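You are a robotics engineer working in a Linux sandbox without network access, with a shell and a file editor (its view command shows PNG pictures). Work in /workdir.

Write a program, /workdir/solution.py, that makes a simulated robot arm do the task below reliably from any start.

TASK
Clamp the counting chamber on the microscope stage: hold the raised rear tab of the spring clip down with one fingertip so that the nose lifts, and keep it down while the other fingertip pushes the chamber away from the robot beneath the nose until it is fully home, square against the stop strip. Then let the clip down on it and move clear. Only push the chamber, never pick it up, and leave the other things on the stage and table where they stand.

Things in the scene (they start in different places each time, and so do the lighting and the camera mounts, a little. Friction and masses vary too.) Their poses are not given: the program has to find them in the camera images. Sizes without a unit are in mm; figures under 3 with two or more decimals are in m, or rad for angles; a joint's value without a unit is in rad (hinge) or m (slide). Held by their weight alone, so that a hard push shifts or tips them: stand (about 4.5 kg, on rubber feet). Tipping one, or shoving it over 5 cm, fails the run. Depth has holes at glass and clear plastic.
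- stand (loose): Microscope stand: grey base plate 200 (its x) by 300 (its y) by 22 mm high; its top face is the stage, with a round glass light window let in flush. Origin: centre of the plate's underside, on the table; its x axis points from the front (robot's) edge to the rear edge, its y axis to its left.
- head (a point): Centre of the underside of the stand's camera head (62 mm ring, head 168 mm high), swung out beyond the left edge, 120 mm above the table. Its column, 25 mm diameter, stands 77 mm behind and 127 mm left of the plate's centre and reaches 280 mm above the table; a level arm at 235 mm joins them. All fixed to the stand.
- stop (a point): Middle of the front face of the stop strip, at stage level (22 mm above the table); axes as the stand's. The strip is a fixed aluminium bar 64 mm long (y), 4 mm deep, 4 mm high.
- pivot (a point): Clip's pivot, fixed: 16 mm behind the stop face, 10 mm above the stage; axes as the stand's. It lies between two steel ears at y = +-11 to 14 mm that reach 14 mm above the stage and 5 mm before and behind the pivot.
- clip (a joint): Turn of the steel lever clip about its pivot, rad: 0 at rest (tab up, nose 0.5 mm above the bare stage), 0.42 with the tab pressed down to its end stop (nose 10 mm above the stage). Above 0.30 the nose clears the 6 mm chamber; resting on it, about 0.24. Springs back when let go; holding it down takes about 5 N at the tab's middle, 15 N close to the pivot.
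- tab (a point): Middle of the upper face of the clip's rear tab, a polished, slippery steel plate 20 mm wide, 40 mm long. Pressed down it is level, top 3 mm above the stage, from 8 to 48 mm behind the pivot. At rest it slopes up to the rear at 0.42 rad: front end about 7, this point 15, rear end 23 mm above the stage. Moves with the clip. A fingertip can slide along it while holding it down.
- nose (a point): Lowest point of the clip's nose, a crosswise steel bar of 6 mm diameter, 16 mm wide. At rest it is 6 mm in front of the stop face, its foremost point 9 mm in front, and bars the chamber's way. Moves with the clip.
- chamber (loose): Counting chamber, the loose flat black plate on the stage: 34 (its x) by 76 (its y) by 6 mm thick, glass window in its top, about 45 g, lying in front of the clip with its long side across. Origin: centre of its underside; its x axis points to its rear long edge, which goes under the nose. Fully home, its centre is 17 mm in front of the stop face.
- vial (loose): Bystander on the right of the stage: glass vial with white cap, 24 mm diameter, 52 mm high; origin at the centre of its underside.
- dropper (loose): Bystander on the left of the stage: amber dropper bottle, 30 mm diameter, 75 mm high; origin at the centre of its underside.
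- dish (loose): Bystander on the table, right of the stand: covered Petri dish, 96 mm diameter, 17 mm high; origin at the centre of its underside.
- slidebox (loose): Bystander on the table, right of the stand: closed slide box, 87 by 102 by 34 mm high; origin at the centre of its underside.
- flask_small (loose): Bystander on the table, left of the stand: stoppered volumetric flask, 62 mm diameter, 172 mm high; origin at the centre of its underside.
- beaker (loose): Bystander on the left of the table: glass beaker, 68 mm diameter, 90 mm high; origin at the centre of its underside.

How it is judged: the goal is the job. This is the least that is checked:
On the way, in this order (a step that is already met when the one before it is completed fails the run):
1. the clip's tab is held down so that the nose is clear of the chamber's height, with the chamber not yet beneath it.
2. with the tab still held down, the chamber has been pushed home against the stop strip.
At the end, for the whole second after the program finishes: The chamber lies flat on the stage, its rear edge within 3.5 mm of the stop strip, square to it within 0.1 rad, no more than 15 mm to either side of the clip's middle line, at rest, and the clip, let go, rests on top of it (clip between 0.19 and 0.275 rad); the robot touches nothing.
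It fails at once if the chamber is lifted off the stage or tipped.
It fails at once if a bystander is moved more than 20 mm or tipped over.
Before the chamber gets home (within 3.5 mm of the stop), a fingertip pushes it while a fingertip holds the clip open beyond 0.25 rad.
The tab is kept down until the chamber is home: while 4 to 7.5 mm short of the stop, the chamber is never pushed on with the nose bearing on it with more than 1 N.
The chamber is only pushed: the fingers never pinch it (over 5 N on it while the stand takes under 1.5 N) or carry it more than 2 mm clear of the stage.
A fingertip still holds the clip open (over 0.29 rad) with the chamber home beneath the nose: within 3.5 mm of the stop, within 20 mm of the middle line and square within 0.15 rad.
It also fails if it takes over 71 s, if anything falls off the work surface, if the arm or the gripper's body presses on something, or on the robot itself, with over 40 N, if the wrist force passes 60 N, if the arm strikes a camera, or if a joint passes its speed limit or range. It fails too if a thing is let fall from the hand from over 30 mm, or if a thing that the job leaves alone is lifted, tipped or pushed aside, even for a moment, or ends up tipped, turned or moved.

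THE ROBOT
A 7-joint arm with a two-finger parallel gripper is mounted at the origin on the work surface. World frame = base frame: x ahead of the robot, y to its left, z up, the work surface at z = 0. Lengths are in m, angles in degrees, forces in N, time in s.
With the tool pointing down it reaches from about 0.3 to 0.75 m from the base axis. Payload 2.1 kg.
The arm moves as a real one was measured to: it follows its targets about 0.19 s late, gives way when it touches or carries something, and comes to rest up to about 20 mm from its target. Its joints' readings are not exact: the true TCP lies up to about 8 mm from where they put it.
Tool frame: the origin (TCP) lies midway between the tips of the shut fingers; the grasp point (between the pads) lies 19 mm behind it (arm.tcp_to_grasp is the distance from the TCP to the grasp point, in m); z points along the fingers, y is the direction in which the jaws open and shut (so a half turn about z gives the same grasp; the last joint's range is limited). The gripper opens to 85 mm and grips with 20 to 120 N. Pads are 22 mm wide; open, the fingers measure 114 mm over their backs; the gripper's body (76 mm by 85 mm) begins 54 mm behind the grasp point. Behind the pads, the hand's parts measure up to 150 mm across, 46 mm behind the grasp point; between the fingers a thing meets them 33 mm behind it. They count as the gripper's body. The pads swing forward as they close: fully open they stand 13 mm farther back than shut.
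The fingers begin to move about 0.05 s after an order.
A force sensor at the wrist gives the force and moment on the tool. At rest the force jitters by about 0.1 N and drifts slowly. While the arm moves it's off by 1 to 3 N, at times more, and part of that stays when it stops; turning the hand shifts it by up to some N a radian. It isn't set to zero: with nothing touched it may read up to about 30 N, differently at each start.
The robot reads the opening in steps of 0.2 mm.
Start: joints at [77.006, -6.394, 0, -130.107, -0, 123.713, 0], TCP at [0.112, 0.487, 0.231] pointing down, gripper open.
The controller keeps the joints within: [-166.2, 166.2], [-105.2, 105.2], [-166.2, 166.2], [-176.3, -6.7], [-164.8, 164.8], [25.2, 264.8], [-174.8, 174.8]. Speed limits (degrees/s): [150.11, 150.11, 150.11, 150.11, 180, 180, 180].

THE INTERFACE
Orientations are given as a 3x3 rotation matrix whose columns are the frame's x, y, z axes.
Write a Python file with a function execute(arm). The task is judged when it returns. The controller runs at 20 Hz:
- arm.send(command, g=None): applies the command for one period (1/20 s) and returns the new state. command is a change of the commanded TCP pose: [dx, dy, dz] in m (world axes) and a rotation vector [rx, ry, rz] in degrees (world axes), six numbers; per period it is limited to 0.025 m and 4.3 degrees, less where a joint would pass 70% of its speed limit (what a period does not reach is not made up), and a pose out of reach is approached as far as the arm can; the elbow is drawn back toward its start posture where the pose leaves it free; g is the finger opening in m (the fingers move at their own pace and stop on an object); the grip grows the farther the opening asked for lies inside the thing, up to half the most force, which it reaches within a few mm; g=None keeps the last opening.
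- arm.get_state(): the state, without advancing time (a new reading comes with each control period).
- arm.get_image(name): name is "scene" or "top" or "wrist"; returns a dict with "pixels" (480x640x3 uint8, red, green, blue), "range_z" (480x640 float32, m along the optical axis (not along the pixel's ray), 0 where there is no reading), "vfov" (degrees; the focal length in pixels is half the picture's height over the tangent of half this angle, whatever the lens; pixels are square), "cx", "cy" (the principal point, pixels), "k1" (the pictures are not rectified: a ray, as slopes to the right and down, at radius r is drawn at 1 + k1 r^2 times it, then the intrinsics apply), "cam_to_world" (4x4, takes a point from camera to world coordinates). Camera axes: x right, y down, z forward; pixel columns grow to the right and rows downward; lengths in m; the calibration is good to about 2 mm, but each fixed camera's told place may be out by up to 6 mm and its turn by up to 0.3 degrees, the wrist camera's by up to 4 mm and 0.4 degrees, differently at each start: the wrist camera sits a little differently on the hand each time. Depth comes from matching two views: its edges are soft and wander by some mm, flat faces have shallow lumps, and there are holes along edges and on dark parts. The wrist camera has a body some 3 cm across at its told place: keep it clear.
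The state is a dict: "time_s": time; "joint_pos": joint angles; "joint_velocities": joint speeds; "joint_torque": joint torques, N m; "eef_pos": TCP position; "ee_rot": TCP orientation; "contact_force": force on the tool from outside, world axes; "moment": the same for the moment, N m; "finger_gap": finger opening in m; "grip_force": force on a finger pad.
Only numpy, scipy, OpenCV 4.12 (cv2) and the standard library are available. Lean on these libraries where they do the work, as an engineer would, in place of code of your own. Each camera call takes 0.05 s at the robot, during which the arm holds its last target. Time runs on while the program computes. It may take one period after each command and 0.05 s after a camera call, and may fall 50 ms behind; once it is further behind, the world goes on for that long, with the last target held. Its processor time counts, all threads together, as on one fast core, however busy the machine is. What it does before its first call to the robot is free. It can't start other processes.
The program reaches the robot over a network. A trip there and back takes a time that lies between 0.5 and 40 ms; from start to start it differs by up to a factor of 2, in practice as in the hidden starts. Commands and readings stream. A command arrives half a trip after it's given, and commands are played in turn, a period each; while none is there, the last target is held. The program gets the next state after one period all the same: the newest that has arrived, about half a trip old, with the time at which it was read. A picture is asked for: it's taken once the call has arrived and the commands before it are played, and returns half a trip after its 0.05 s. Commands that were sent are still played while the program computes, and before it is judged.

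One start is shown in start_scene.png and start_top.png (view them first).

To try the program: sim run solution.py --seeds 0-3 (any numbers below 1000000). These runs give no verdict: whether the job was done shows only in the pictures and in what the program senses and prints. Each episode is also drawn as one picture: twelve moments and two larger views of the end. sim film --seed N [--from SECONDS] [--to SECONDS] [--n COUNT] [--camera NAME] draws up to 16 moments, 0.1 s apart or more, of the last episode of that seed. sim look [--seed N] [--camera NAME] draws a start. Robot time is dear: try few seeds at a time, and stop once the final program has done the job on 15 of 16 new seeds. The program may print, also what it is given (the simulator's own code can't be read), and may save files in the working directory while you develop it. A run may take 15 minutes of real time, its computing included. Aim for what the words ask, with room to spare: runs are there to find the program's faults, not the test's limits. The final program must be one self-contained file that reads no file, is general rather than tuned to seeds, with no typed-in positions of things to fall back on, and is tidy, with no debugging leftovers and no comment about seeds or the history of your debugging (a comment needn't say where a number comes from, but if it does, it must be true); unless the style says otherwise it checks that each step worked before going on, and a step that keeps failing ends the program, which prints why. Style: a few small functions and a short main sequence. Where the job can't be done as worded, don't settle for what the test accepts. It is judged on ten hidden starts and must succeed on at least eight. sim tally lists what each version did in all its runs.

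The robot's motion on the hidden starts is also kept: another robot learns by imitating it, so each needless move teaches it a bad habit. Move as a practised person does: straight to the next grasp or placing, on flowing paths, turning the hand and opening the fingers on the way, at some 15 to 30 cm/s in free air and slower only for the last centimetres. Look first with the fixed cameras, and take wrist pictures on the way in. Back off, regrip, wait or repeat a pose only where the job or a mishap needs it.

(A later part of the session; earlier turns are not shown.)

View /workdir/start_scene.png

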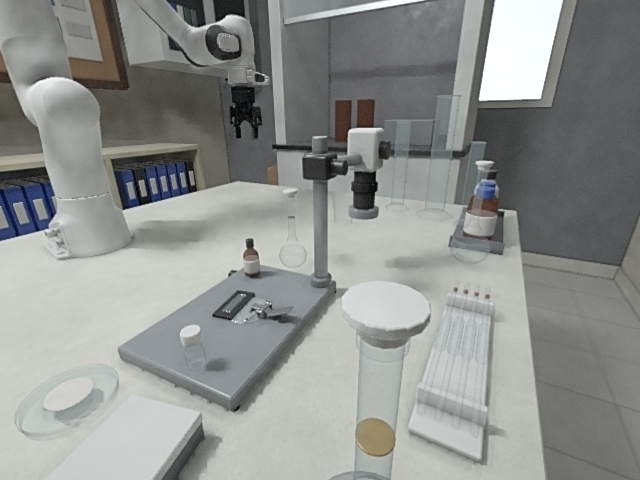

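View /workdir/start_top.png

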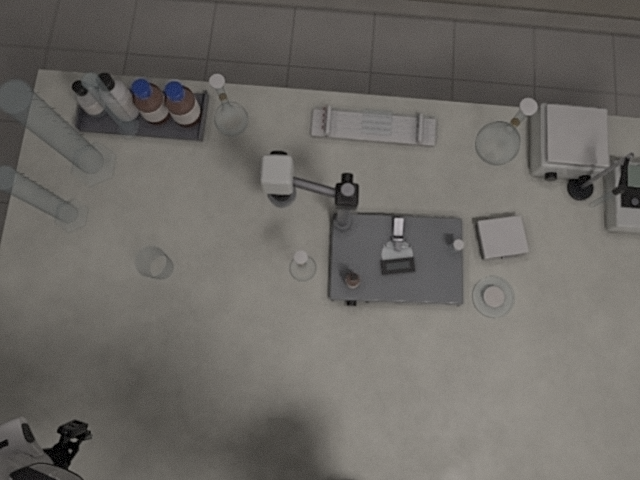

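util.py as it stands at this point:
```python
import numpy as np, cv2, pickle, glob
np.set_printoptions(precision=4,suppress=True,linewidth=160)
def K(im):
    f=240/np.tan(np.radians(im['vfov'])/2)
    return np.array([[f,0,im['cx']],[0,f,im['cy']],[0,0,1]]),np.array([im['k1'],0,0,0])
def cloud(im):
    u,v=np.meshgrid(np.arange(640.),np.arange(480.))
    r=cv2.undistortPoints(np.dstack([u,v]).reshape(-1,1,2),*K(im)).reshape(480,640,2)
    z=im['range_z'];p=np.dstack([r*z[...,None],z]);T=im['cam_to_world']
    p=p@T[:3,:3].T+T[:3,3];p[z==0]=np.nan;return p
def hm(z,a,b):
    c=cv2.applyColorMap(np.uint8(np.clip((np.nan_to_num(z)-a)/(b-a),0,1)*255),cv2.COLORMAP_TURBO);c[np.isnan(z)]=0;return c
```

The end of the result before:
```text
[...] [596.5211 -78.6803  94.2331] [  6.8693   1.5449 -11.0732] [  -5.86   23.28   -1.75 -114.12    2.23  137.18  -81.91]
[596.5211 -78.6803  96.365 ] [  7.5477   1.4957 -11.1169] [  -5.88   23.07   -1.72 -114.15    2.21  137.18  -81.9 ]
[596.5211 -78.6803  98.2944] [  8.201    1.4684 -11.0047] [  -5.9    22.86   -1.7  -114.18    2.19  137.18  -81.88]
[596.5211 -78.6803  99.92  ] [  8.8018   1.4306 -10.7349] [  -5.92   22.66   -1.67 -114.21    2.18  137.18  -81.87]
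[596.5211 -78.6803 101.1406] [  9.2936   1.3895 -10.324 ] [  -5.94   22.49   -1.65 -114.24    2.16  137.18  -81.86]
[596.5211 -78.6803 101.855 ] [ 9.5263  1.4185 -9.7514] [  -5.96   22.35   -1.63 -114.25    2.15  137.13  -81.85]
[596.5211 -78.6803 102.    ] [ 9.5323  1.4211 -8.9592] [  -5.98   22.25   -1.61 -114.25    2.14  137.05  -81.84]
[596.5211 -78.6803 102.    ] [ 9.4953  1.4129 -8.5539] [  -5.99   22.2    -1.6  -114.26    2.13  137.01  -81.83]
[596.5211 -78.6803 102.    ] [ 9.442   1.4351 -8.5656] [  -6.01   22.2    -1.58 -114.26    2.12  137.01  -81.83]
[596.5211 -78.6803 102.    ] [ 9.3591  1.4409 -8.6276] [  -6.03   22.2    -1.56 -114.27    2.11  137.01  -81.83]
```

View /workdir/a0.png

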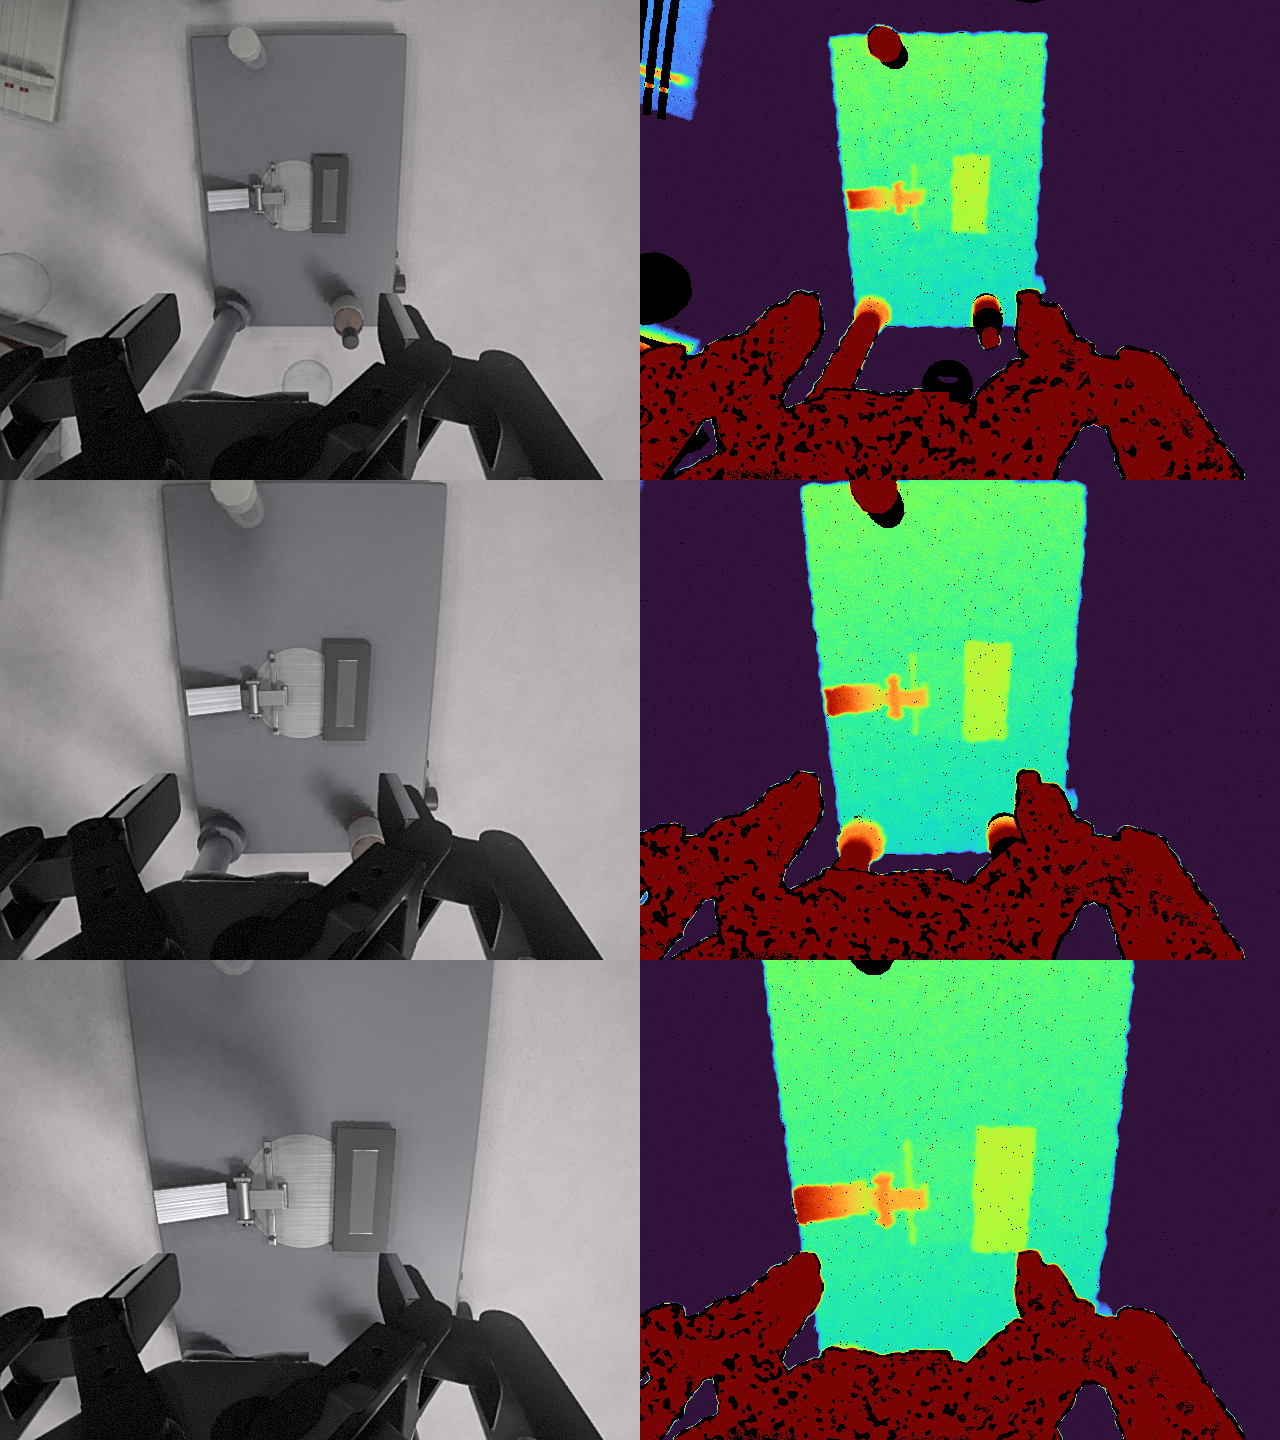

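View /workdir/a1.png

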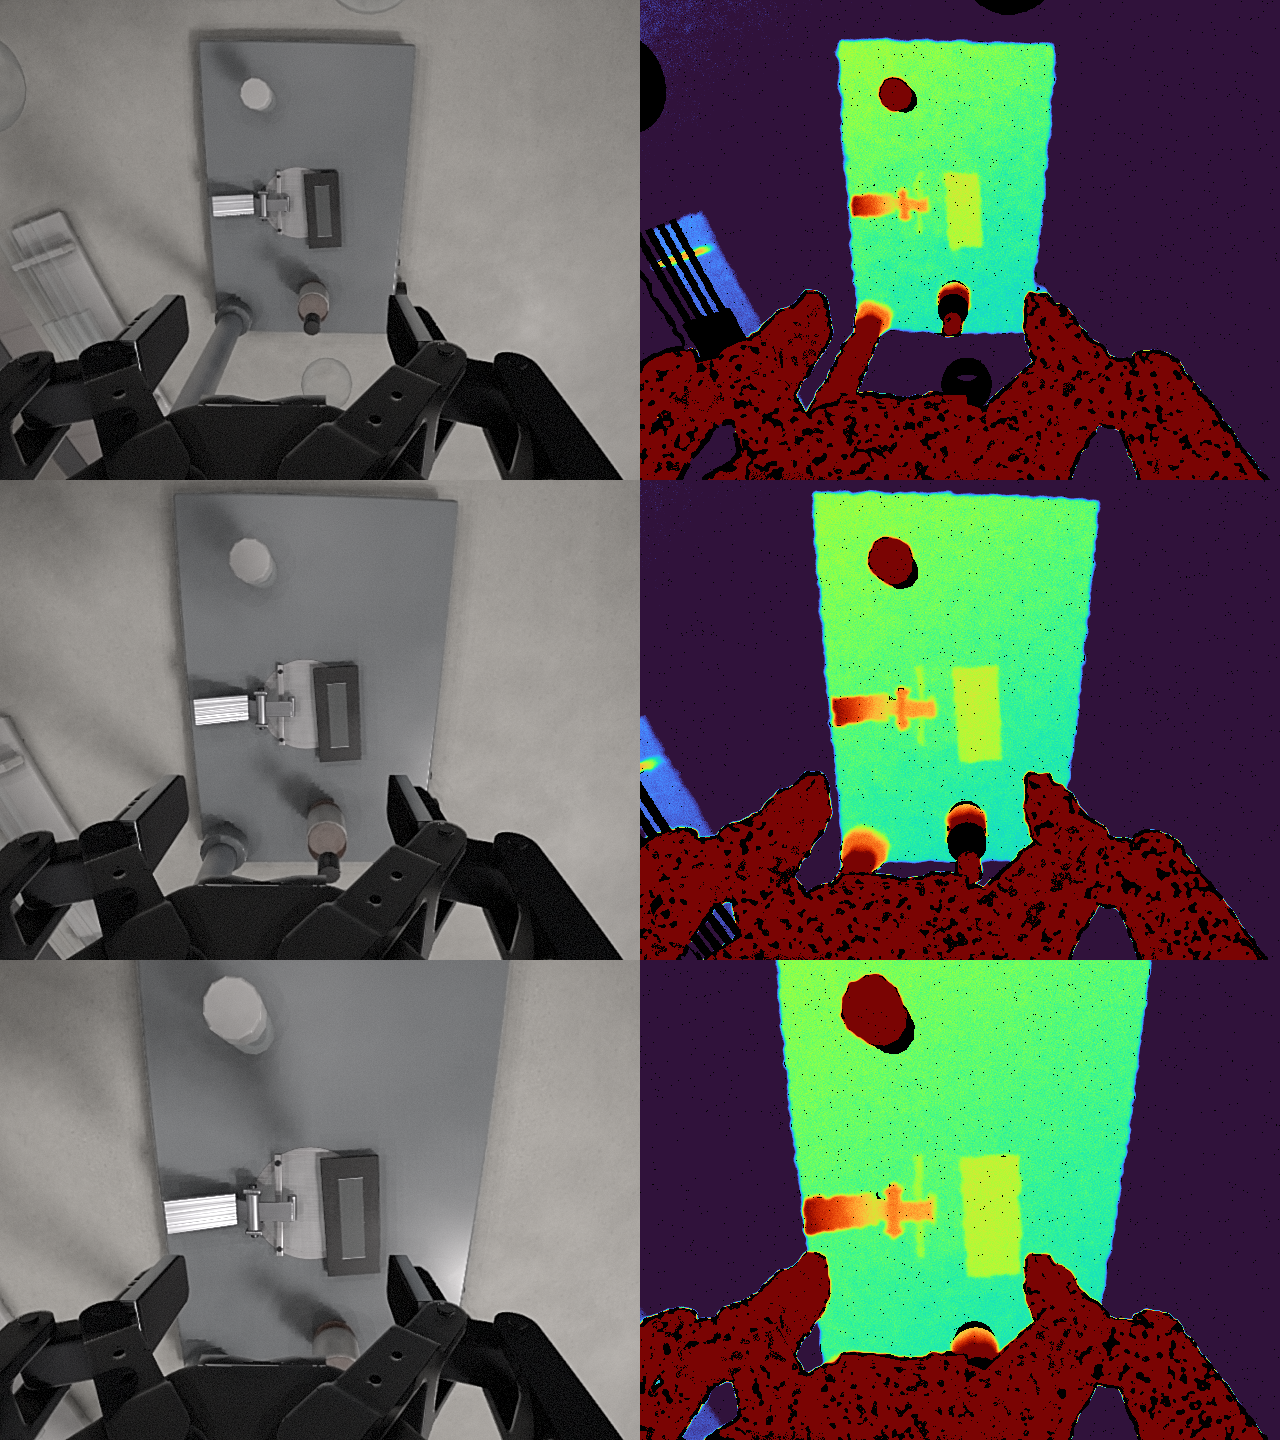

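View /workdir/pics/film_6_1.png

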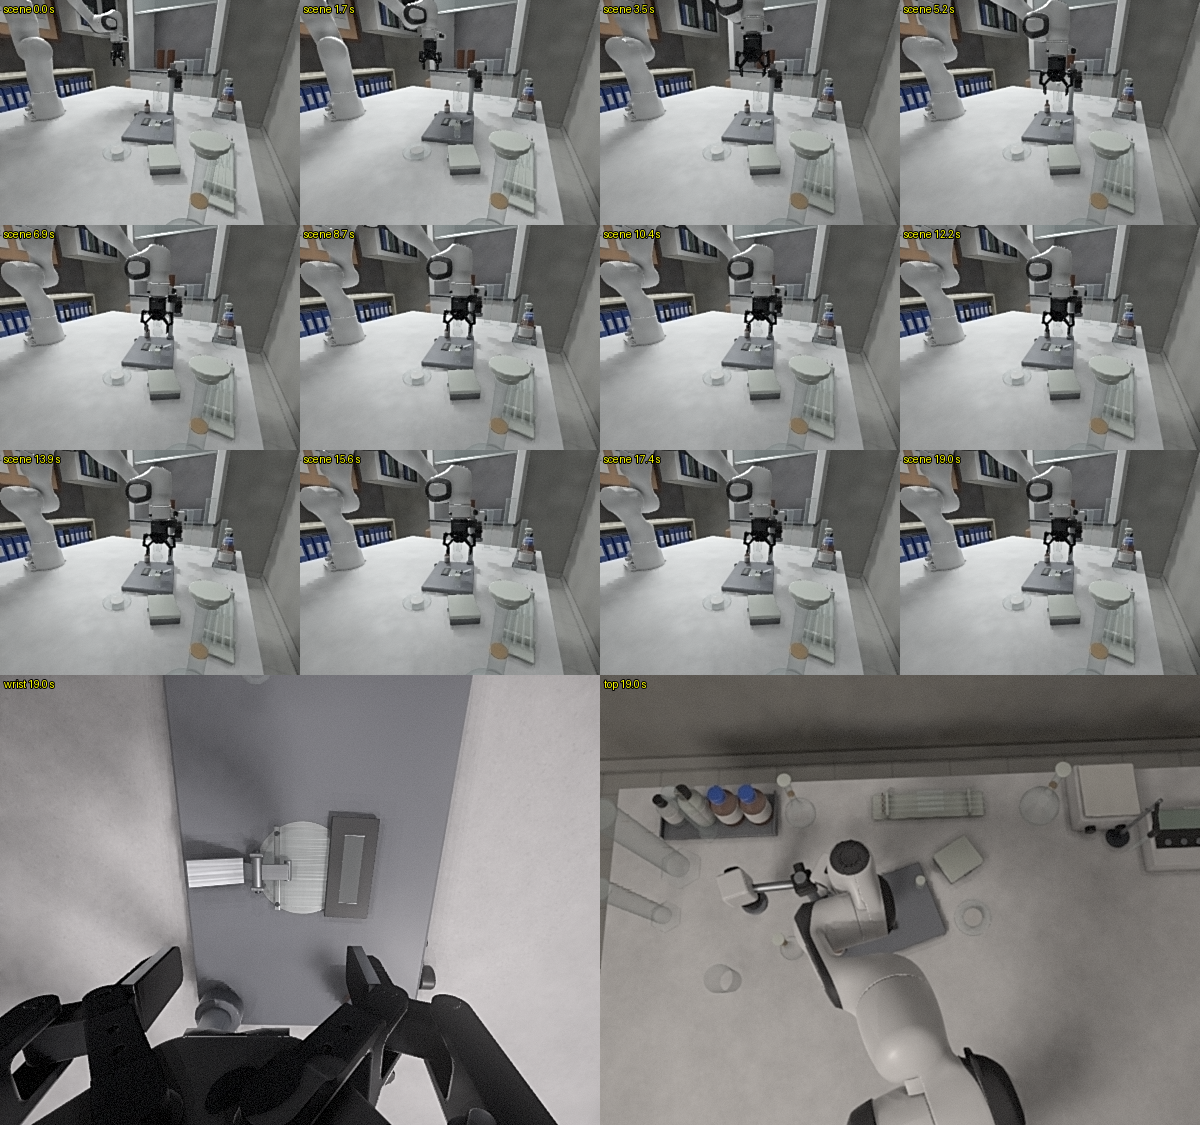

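```bash
cd /workdir; cat > an.py <<'E'
from util import *
from scipy.spatial.transform import Rotation as Rot
from scipy.interpolate import griddata
out=[];fing=[]
for j,f in enumerate(sorted(glob.glob('d/probe*'))):
    d=pickle.load(open(f,'rb'));x,y,a=d['stand'];S=Rot.from_euler('z',a).as_matrix()
    for i,(im,s) in enumerate(d['ims']):
        P=(cloud(im)-[x,y,.022])@S;p=P[np.isfinite(P[...,2])];col=im['pixels'][np.isfinite(P[...,2])]
        A=np.c_[p[:,:2],np.ones(len(p))];ins=(abs(p[:,0])<.09)&(abs(p[:,1])<.13);h=p[:,2]-np.median(p[ins,2])
        for t in(.008,.003,.0015):
            k=ins&(abs(h)<t);c=np.linalg.lstsq(A[k],p[k,2],rcond=None)[0];h=p[:,2]-A@c
        k2=(abs(h)<.004)&(abs(p[:,0])<.12)&(abs(p[:,1])<.17)
        r=cv2.minAreaRect(np.float32(p[k2,:2]*1e3))
        kc=(h>.003)&(h<.009)&(p[:,0]<.017)&(p[:,0]>-.08)&(abs(p[:,1])<.06)
        kt=(h<-.015)&(abs(p[:,0])<.14)&(abs(p[:,1])<.1)
        print(j,i,np.degrees(c[:2]),c[2]*1e3,h[k].std()*1e3,np.hstack(r).round(1),np.hstack(cv2.minAreaRect(np.float32(p[kc,:2]*1e3))).round(1),np.median(h[kt]).round(4))
        if i==2:
            gy,gx=np.mgrid[-.06:.06:.00025,-.08:.11:.00025];m=h<.04
            o=griddata(p[m,:2],np.c_[h,col][m],(gx,gy),'nearest');out.append(np.hstack([hm(o[...,0],-.002,.024),np.uint8(o[...,:0:-1])]))
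            T=np.eye(4);Q=(cloud(im)-s['eef_pos'])@s['ee_rot']
            fing.append(cv2.resize(np.vstack([np.uint8(255*(im['pixels'][275:365,100:460,::-1]/255.)**.6),hm(Q[275:365,100:460,2],-.06,0)]),None,fx=4,fy=4,interpolation=0))
    F=np.array([s['contact_force'] for c,r,s in d['log']]);print((F-F[0])[::10].round(1).T)
cv2.imwrite('a.png',np.vstack(out));cv2.imwrite('b.png',np.vstack(fing))
E
python3 an.py
```

View /workdir/a.png

View /workdir/b.png

```text
0 0 [ 0.2153 -2.479 ] 236.989340499875 0.8576514757963671 [  4.6  27.1  71.  229.8  89.3] [-38.6  19.8  57.8  96.3  75.6] -0.2346
0 1 [ 0.2702 -0.9807] 2.9141718966933388 0.6545343837549487 [  0.9  -2.5 322.4 233.7  90. ] [-25.    7.1  62.9 125.1  14.7] -0.0221
0 2 [ 0.2734 -0.8886] 2.913428933144578 0.6367102459698188 [  0.2  13.  308.6 238.1  89.4] [-30.6   7.5  57.9 128.3  18.4] -0.0221
0 3 [ 0.2661 -0.8865] 2.9619120012810405 0.6384944158740109 [ -3.8   7.6 308.7 236.7  85.7] [-26.7   5.1  50.  118.8   9.8] -0.0221
0 4 [ 0.2699 -0.8947] 2.879464986483711 0.6364951822985501 [  2.3   6.7 293.7 228.3  89.7] [-22.7   9.6  71.5 125.2  17.2] -0.0221
0 5 [ 0.2898 -0.8874] 2.9521650375631965 0.6414806777620863 [ -1.   10.8 314.5 233.2  89.1] [-21.9   6.6  61.7 120.1  11.2] -0.0221
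0 6 [ 0.3063 -0.9049] 3.1730481862144786 0.6425305558367603 [ -5.4  14.4 295.7 238.4  86. ] [-26.2   4.7  43.5 114.6   5.3] -0.0221
[[ 0.  -0.9 -1.5 -1.2 -0.9 -0.1  0.5 -0.  -0.2  0.4 -0.1 -0.4 -0.1  0.   0.   0.1 -0.4  0.2 -0.  -0.  -0.  -0.1  0.5 -0.1  0.3  0.3 -0.4 -0.1 -0.3 -0.2  0.1
   0.  -0.1 -0.   0. ]
 [ 0.   1.2  0.8  3.   1.   0.7 -0.4  0.6  0.1 -0.7  0.2  0.7  1.   0.2  0.4  0.4  0.7  0.4  0.4  0.5  0.5  0.5  0.5  0.3  0.2  0.4 -0.1  0.5  0.5  0.5  0.2
  -0.1  0.1  0.4  0.4]
 [ 0.  -0.6 -0.5 -1.6 -0.4  1.3 -0.3 -0.2  0.6 -0.8  0.2  0.3  0.5  0.2  0.3 -0.   0.4 -0.  -0.1  0.2  0.   0.1  0.2  0.1  0.1  0.  -0.2 -0.3 -0.5 -0.1 -0.2
  -0.  -0.1  0.3 -0.1]]
1 0 [ 0.2933 -1.0411] 236.64984024694866 0.8588729116311952 [  5.3  26.9 219.5  72.7   0.4] [-36.5  12.9  47.   97.3  75.1] -0.233
1 1 [ 0.7002 -0.9313] 3.8787889559909 0.6493017360800684 [ -3.    6.  322.8 232.1  88.1] [-25.2  16.7  60.8 117.2  27.2] -0.0223
1 2 [ 0.6825 -0.8487] 3.841980236638952 0.6275708434981767 [  1.7   8.8 298.2 234.6  89.9] [-25.1  17.4  62.2 115.3  27.3] -0.0223
1 3 [ 0.7056 -0.8508] 3.6741559569706586 0.6283532490953786 [  4.7  14.2 228.7 312.1   0.9] [-21.9  17.5  61.1 114.9  22.5] -0.0223
1 4 [ 0.7067 -0.8613] 3.743053284746271 0.6268287669702951 [  3.7  14.8 236.3 306.3   1.9] [-25.2  18.2  61.7 115.5  26.7] -0.0223
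1 5 [ 0.7188 -0.8473] 3.717353648430351 0.6326777390801163 [ -0.    7.9 307.8 237.8  89.7] [-21.3  17.1  60.5 110.9  21.6] -0.0223
1 6 [ 0.747  -0.8425] 3.9772405383508143 0.6365686957051636 [  2.3  12.4 232.9 274.4   1.3] [-17.   16.   58.1 107.2  16.2] -0.0223
[[ 0.  -1.4  0.1  0.  -0.1  0.1  1.2 -0.2 -0.1  0.2 -0.1  0.4 -0.6  0.   0.3  0.3 -0.1  0.2  0.   0.   0.2  0.1 -0.  -0.   0.2  0.  -0.2 -0.5 -0.1 -0.  -0.3
  -0.1 -0.   0.2  0. ]
 [ 0.   0.9  0.8  2.   0.1 -0.8  0.3  0.1 -0.7 -1.1 -0.7 -0.4 -0.2  0.  -0.  -0.1 -0.3 -0.2 -0.5 -0.1 -0.3 -0.3 -0.6 -0.4 -0.2 -0.3  0.3 -0.1 -0.2 -0.2 -0.5
  -0.2  0.3 -0.1 -0.1]
 [ 0.  -0.  -0.   1.2  0.6 -0.5 -0.  -0.4  0.7 -0.6 -0.1  0.8  0.1  0.1 -0.  -0.2  0.2 -0.1  0.1 -0.   0.2  0.2 -0.2 -0.1  0.   0.   0.5  0.2 -0.  -0.2  0.
   0.   0.3  0.   0.1]]
```

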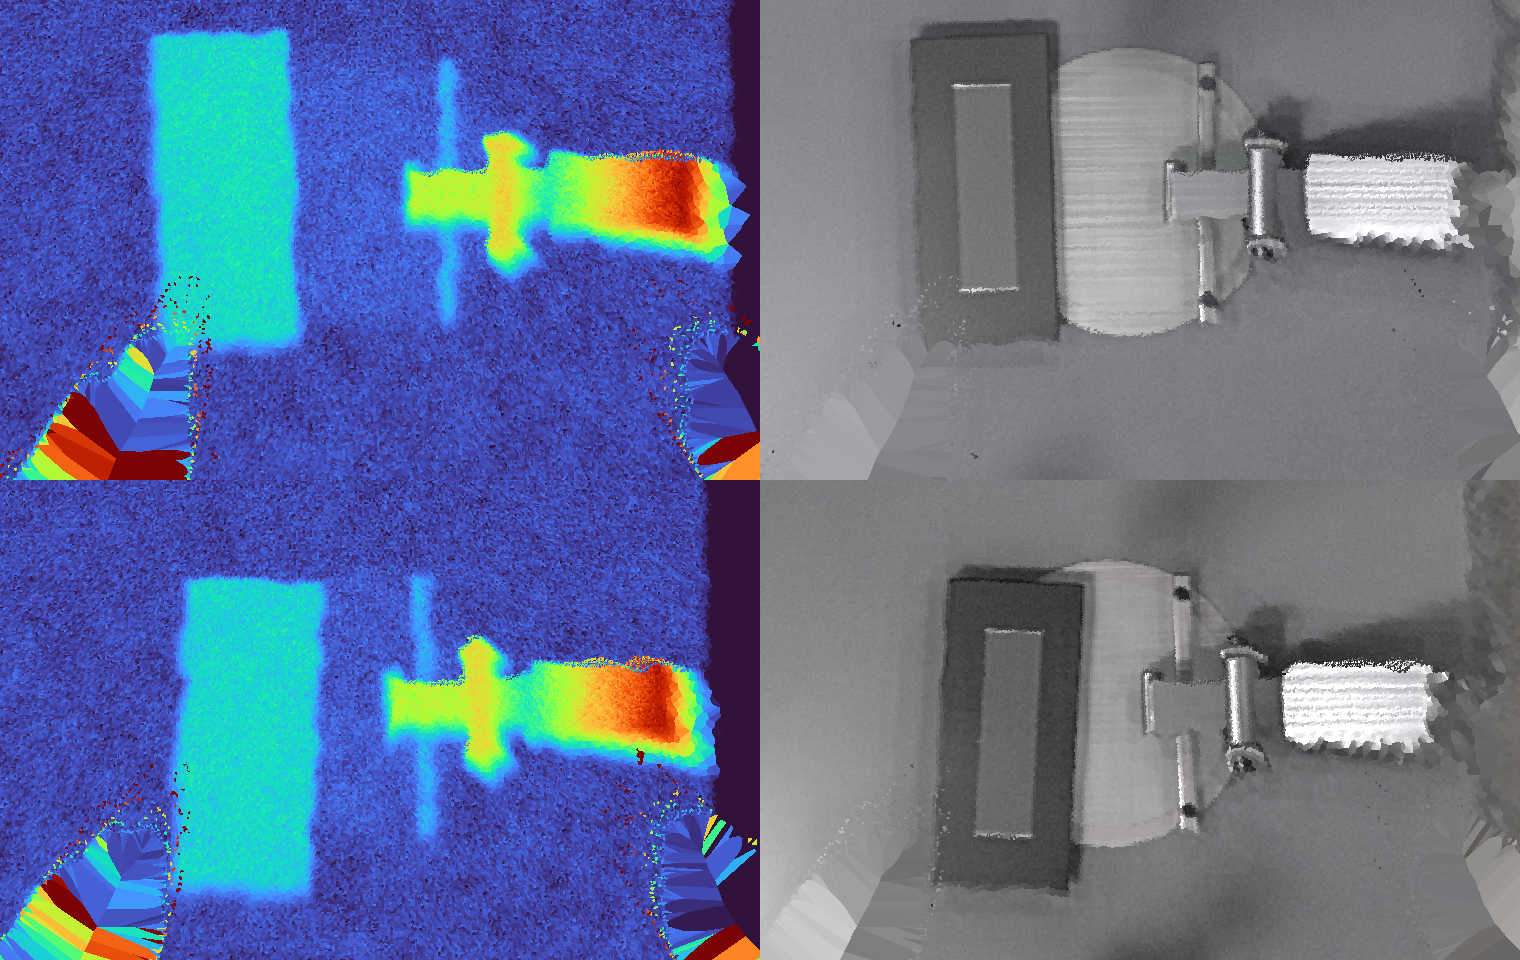

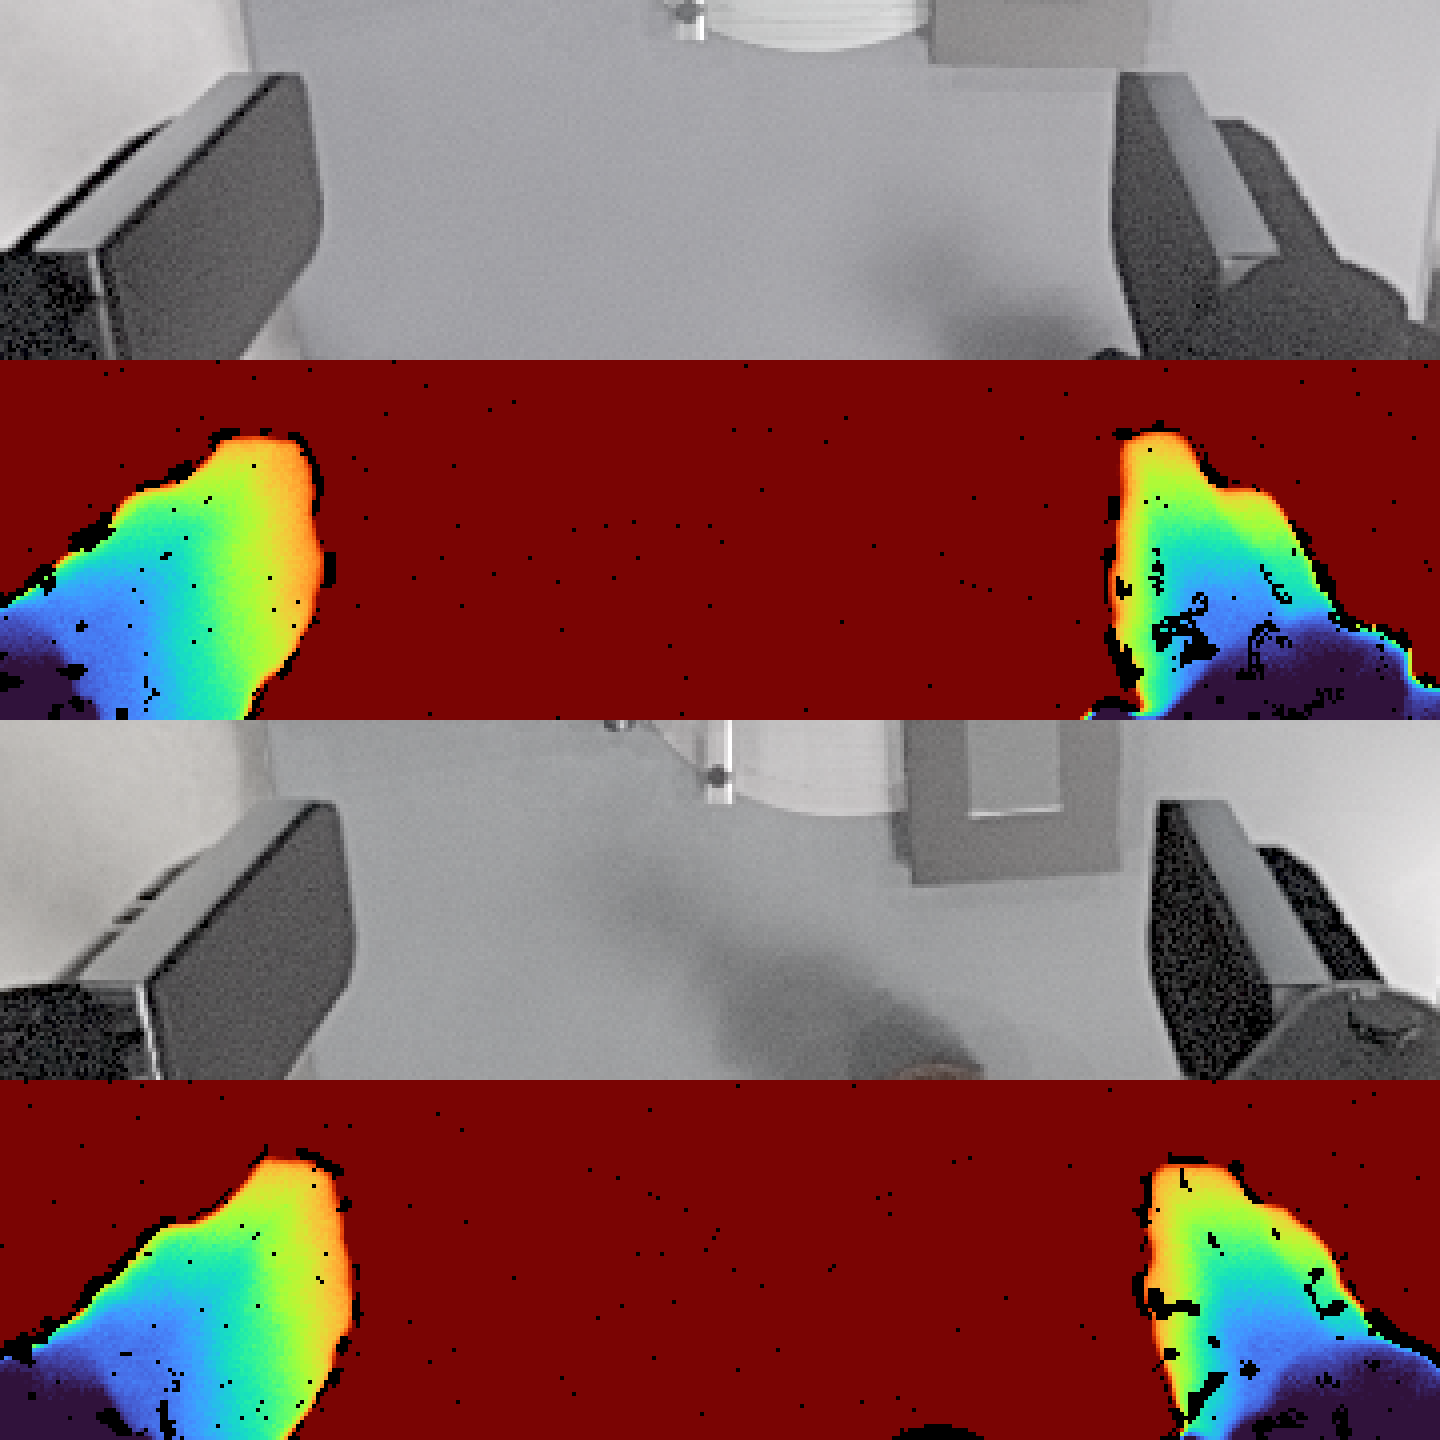

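```bash
cd /workdir; cat > fit.py <<'E'
from util import *
from scipy.spatial.transform import Rotation as Rot
from scipy.optimize import least_squares
DH=[(0,.333,0),(0,0,-90),(0,.316,90),(.0825,0,90),(-.0825,.384,-90),(0,0,90),(.088,0,90)]
def fk(q,tcp=None):
    R=np.eye(3);p=np.zeros(3);ax=[];og=[]
    for (a,d,al),t in zip(DH,q):
        p=p+R[:,0]*a;R=R@Rot.from_euler('XZ',[al,t],degrees=True).as_matrix();p=p+R[:,2]*d;ax.append(R[:,2]);og.append(p)
    if tcp is None:return p,R
    return np.vstack([np.cross(ax,tcp-np.array(og)).T,np.transpose(ax)])
if __name__=='__main__':
  E=[];J=[];V=[]
  for f in sorted(glob.glob('d/probe*')):
    L=pickle.load(open(f,'rb'))['log']
    s=L[100][2];p,R=fk(s['joint_pos']);print(R.T@(s['eef_pos']-p),R.T@s['ee_rot'],[l[2]['time_s'] for l in L[:5]],[l[2]['time_s'] for l in L[69:76]])
    for c,r,s in L:
        E.append(np.r_[c-s['eef_pos'],Rot.from_matrix(r@s['ee_rot'].T).as_rotvec()]);J.append(fk(s['joint_pos'],s['eef_pos']));V.append(np.radians(s['joint_velocities']))
  E,J,V=map(np.array,(E,J,V))
  for i in list(range(0,344,5)):
    idx=[0,1,3,4,5,6];print(i,np.degrees(np.linalg.solve(J[i][:,idx],E[i])).round(2),np.degrees(V[i]).round(1))
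E
python3 fit.py
```

```text
[0.     0.     0.2804] [[ 1. -0.  0.]
 [ 0.  1. -0.]
 [-0. -0.  1.]] [0.1083, 0.1583, 0.2083, 0.2583, 0.3083] [3.5583, 3.6083, 3.6583, 3.775, 3.825, 3.875, 3.925]
[ 0.     -0.      0.2804] [[ 1. -0.  0.]
 [ 0.  1. -0.]
 [-0.  0.  1.]] [0.1083, 0.1583, 0.2083, 0.2583, 0.3083] [3.5583, 3.6083, 3.6583, 3.775, 3.825, 3.875, 3.925]
0 [-0.05 -0.03 -0.04 -0.    0.01 -0.07] [-0.  -0.   0.   0.   0.  -0.1 -0. ]
5 [-1.6  -1.04 -1.21 -0.02  0.18 -2.5 ] [-0.   0.  -1.3 -0.2 -0.1  0.1  0. ]
10 [-3.63 -3.1  -3.21 -0.34  0.52 -5.86] [ -4.3  -0.8  -7.8  -3.5   0.   -0.  -17. ]
15 [-4.81 -4.32 -4.25 -1.    0.83 -7.58] [ -9.7  -7.7 -11.5  -8.5  -2.    0.  -29. ]
20 [-5.85 -3.9  -3.87 -1.27  0.99 -9.07] [-12.9  -8.9 -14.3  -8.6  -4.4   0.1 -36.5]
25 [ -6.66  -2.62  -2.57  -1.3    1.07 -10.22] [-15.7  -4.7 -16.4  -4.3  -4.9   0.1 -43. ]
30 [ -6.92  -0.8   -0.7   -1.06   0.96 -10.88] [-17.4  -0.1 -16.9   0.   -3.    1.5 -47.3]
35 [ -6.63   2.4    2.58  -0.37   0.3  -11.14] [-17.9   1.4 -15.3   2.8  -0.    1.5 -48.7]
40 [ -5.81   5.13   4.95   1.24   0.05 -10.99] [-17.7  13.4 -11.4  14.7   0.1  -0.1 -45.8]
45 [ -4.77   5.83   5.89   2.67  -0.5  -10.07] [-18.3  19.8  -5.6  19.5   8.8  -0.1 -43. ]
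50 [-3.58  5.25  5.92  2.63 -1.53 -8.04] [-18.2  19.6  -0.1  19.8   9.3  -0.  -34.3]
55 [-2.11  3.8   4.94  2.15 -2.36 -5.43] [-13.3  15.3   0.4  16.5   6.2  -2.2 -22.8]
60 [-0.52  1.69  2.74  1.33 -1.98 -2.5 ] [-11.4   7.5   7.    9.    1.4  -2.3  -8. ]
65 [-0.21  0.7   1.65  0.88 -1.66 -1.61] [-7.2  0.6  8.2  1.2 -0.  -0.5 -0. ]
70 [-0.3   0.58  1.51  0.52 -1.6  -1.36] [-6.9  0.   7.1  0.3  0.  -0.1  0. ]
75 [-0.26  1.39  1.31  0.56 -0.59 -1.36] [-5.1  0.2  5.2  0.  -0.   0.   0.1]
80 [-0.3   3.35  0.93  1.31  2.46 -1.83] [-6.4  7.2  6.5 -0.   0.   1.2  0. ]
85 [-0.31  3.75  0.96  1.94  3.38 -2.22] [-6.4 14.5  6.7  0.   2.2 13.4 -1. ]
90 [-0.29  2.32  1.31  1.68  1.9  -2.08] [-5.7 11.6  6.   0.2  1.2 10.6 -0.6]
95 [-0.26  0.5   1.09  1.14  0.55 -1.74] [-4.5  2.3  4.6  1.5 -0.   0.9  0.1]
100 [-0.21  0.36  0.77  0.74  0.55 -1.47] [-3.9 -0.   3.9  0.8 -0.1  0.  -0. ]
105 [-0.17  0.45  0.63  0.34  0.77 -1.2 ] [-2.2 -0.   2.2 -0.   0.  -0.   0. ]
110 [-0.14  1.62  0.04  0.43  2.49 -1.26] [-3.3  2.4  3.4 -0.1 -0.1  3.1 -0. ]
115 [-0.1   2.05 -0.62  0.59  3.51 -1.36] [-3.5  9.6  3.6 -0.   0.1  9.4  0. ]
120 [-0.1   1.28 -0.73  0.61  2.99 -1.36] [-3.   9.4  3.3 -1.   0.   9.9 -0.1]
125 [-0.12 -0.1  -0.62  0.31  1.62 -1.17] [-2.4  3.9  2.6 -0.1  0.   3.8 -0. ]
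130 [-0.12 -0.4  -0.62  0.    1.31 -0.96] [-2.  -0.1  2.1 -0.  -0.   0.3 -0. ]
135 [-0.11 -0.42 -0.62 -0.27  1.27 -0.78] [-1.7  0.   1.8  0.1 -0.   0.1 -0.1]
140 [-0.1  -0.31 -0.42 -0.52  1.18 -0.61] [-1.4  0.   1.4  0.   0.   0.1 -0. ]
145 [-0.11 -0.    0.1  -0.7   0.96 -0.47] [-1.4 -0.1  1.5 -0.  -0.3  0.1 -0. ]
150 [-0.11  0.44  0.84 -0.75  0.66 -0.32] [-1.3  0.   1.4 -0.  -0.6  0.  -0.1]
155 [-0.12  0.96  1.56 -0.76  0.33 -0.19] [-1.2  0.1  1.3  1.2 -0.5  0.   0. ]
160 [-0.13  1.25  1.9  -0.78  0.01 -0.06] [-1.1  1.8  1.3  2.7 -0.5  0.  -0.1]
165 [-0.12  1.18  1.91 -0.81 -0.29  0.05] [-1.   2.2  1.1  3.  -0.5 -0.   0. ]
170 [-0.12  1.01  1.77 -0.84 -0.5   0.16] [-0.9  1.7  0.9  2.4 -0.4  0.   0. ]
175 [-0.12  0.79  1.5  -0.86 -0.58  0.25] [-0.8  1.   0.8  1.4 -0.4  0.   0. ]
180 [-0.11  0.65  1.32 -0.88 -0.58  0.33] [-0.8  0.1  0.7  0.2 -0.4 -0.   0. ]
185 [-0.1   0.64  1.3  -0.9  -0.57  0.4 ] [-0.6  0.   0.7 -0.  -0.3  0.   0. ]
190 [-0.09  0.59  1.22 -0.92 -0.54  0.47] [-0.4  0.   0.4  0.  -0.2  0.  -0. ]
195 [-0.09  0.33  0.8  -0.93 -0.38  0.51] [-0.5 -0.1  0.5 -0.  -0.3 -0.   0. ]
200 [-0.08 -0.09  0.12 -0.95 -0.11  0.55] [-0.5 -0.   0.5 -0.  -0.3  0.  -0. ]
205 [-0.06 -0.6  -0.72 -0.97  0.22  0.58] [-0.5 -0.   0.4 -0.  -0.2 -0.   0.1]
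210 [-0.05 -1.14 -1.5  -0.98  0.57  0.6 ] [-0.4 -0.   0.3 -1.1 -0.1 -0.  -0. ]
215 [-0.03 -1.64 -1.99 -0.99  0.89  0.62] [-0.4  0.   0.3 -1.3 -0.2  0.  -0.1]
220 [-0.02 -2.02 -2.32 -1.    1.14  0.64] [-0.4  0.1  0.3 -1.  -0.2 -0.  -0. ]
225 [-0.01 -2.13 -2.36 -1.    1.27  0.66] [-0.3 -0.9  0.3 -1.4 -0.1  0.  -0.1]
230 [-0.01 -1.93 -2.11 -1.01  1.28  0.68] [-0.3 -0.6  0.3 -0.6 -0.2  0.  -0. ]
235 [-0.01 -1.86 -2.03 -1.01  1.28  0.71] [-0.2  0.1  0.3 -0.  -0.1 -0.   0. ]
240 [-0.01 -1.87 -2.03 -1.02  1.27  0.73] [-0.2 -0.   0.2 -0.  -0.1 -0.  -0. ]
245 [-0.01 -1.98 -2.02 -1.03  1.14  0.76] [-0.2 -0.2  0.2  0.1 -0.1 -0.  -0. ]
250 [-0.01 -2.12 -1.98 -1.05  0.85  0.79] [-0.1 -0.8  0.2 -0.  -0.   0.  -0. ]
255 [-0.02 -2.21 -1.92 -1.08  0.47  0.82] [-0.1 -1.2  0.1 -0.1 -0.  -0.  -0. ]
260 [-0.02 -2.25 -1.82 -1.11  0.04  0.86] [-0.2 -1.5  0.2 -0.2 -0.1  0.  -0. ]
265 [-0.03 -2.25 -1.71 -1.14 -0.39  0.89] [-0.1 -1.5  0.1 -0.2 -0.1 -0.1 -0.1]
270 [-0.03 -2.21 -1.6  -1.16 -0.75  0.92] [-0.1 -1.2  0.1 -0.2 -0.  -0.   0. ]
275 [-0.04 -2.13 -1.51 -1.18 -1.    0.94] [-0.1 -0.9  0.1 -0.1 -0.  -0.   0. ]
280 [-0.04 -2.   -1.48 -1.18 -0.96  0.95] [-0.1 -0.5  0.1 -0.  -0.1 -0.4 -0. ]
285 [-0.04 -1.94 -1.47 -1.18 -0.92  0.96] [-0.  -0.   0.1 -0.1 -0.1 -0.1 -0. ]
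290 [-0.04 -1.94 -1.46 -1.18 -0.92  0.96] [-0.   0.   0.1  0.  -0.  -0.   0. ]
295 [ 0.01 -1.95 -1.46 -1.18 -0.92  1.02] [-0.  -0.   0.1  0.  -0.   0.   0. ]
300 [ 0.14 -1.96 -1.48 -1.21 -0.91  1.24] [ 0.  -0.1  0.4 -0.1  0.   0.   0. ]
305 [ 0.26 -1.98 -1.51 -1.3  -0.89  1.59] [-0.  -0.   0.8 -0.  -0.1  0.1  0. ]
310 [ 0.37 -1.99 -1.53 -1.43 -0.87  2.01] [ 0.  -0.1  1.  -0.2  0.   0.   0. ]
315 [ 0.46 -1.99 -1.53 -1.55 -0.85  2.33] [-0.  -0.1  1.2 -0.  -0.2 -0.   1.1]
320 [ 0.49 -1.98 -1.52 -1.63 -0.84  2.43] [ 0.1 -0.1  1.1 -0.1 -0.3  0.   1.2]
325 [ 0.49 -1.98 -1.52 -1.7  -0.83  2.47] [-0.  -0.   0.9 -0.  -0.2  0.   1. ]
330 [ 0.44 -1.97 -1.51 -1.75 -0.83  2.43] [ 0.4 -0.1  0.3 -0.1 -0.  -0.1  0.5]
335 [ 0.36 -1.97 -1.5  -1.75 -0.84  2.36] [ 0.1 -0.  -0.   0.1  0.   0.   0.1]
340 [ 0.36 -1.96 -1.5  -1.76 -0.83  2.36] [-0.   0.  -0.   0.1 -0.  -0.1 -0. ]
```

```bash
cd /workdir; cat >> fit.py <<'E'
  print()
  idx=[0,1,3,4,5,6];EQ=np.zeros((len(E),7));EQ[:,idx]=np.linalg.solve(J[:,:,idx],E[...,None])[...,0]
  Kq=np.array([40,30,50,25,35,25,10.]);Dq=np.array([4,6,5,5,3,2,1.])
  for kx in(400,750,1000):
    Kx=np.r_[[kx]*3,[15]*3];Dx=np.r_[[37]*3,[2]*3]
    JV=np.einsum('nij,nj->ni',J,V)
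    T=np.einsum('nji,nj->ni',J,Kx*E)+Kq*EQ; TV=np.einsum('nji,nj->ni',J,Kx*JV)+Kq*V; D=np.einsum('nji,nj->ni',J,Dx*JV)+Dq*V
    acc=np.gradient(V,axis=0)*20
    for j in range(7):
      k=(abs(V[:,j])>np.radians(.3));A=np.c_[np.sign(V[:,j]),np.ones(len(V)),TV[:,j],acc[:,j]][k];y=(T-D)[k,j]
      c=np.linalg.lstsq(A,y,rcond=None)[0];print(kx,j+1,c,(A@c-y).std().round(3),k.sum())
E
python3 fit.py | tail -22
```

```text

400 1 [-0.0131 -0.0806  0.1325  4.165 ] 1.018 435
400 2 [ 0.8886 -1.1456  0.0676  2.1741] 0.739 322
400 3 [ 0.9613 -1.688   0.0129  0.1933] 0.296 508
400 4 [1.4956 0.6734 0.075  1.3505] 0.792 266
400 5 [ 0.8182  0.0389  0.0958 -0.0233] 0.283 223
400 6 [1.1514 0.1684 0.1152 0.2284] 0.378 137
400 7 [ 0.598  -0.0276  0.0917  0.1814] 0.067 189
750 1 [ 0.1528 -0.3223  0.1579  6.2164] 1.466 435
750 2 [ 0.8605 -1.8885  0.1252  3.2743] 1.381 322
750 3 [ 1.8459 -3.1183  0.0691  0.7331] 0.567 508
750 4 [2.3235 1.2616 0.1183 2.1918] 1.354 266
750 5 [ 0.8365 -0.0347  0.1437 -0.2414] 0.45 223
750 6 [1.5077 0.3024 0.1789 0.0818] 0.729 137
750 7 [ 0.598  -0.0276  0.0917  0.1814] 0.067 189
1000 1 [ 0.2822 -0.5055  0.1659  7.6259] 1.777 435
1000 2 [ 0.8967 -2.4128  0.1443  4.0534] 1.83 322
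1000 3 [ 2.4543 -4.065   0.0885  1.303 ] 0.764 508
1000 4 [2.9133 1.6892 0.1333 2.7562] 1.771 266
1000 5 [ 0.9074 -0.0416  0.1586 -0.3753] 0.54 223
1000 6 [ 1.8045  0.4241  0.1969 -0.0293] 0.991 137
1000 7 [ 0.598  -0.0276  0.0917  0.1814] 0.067 189
```

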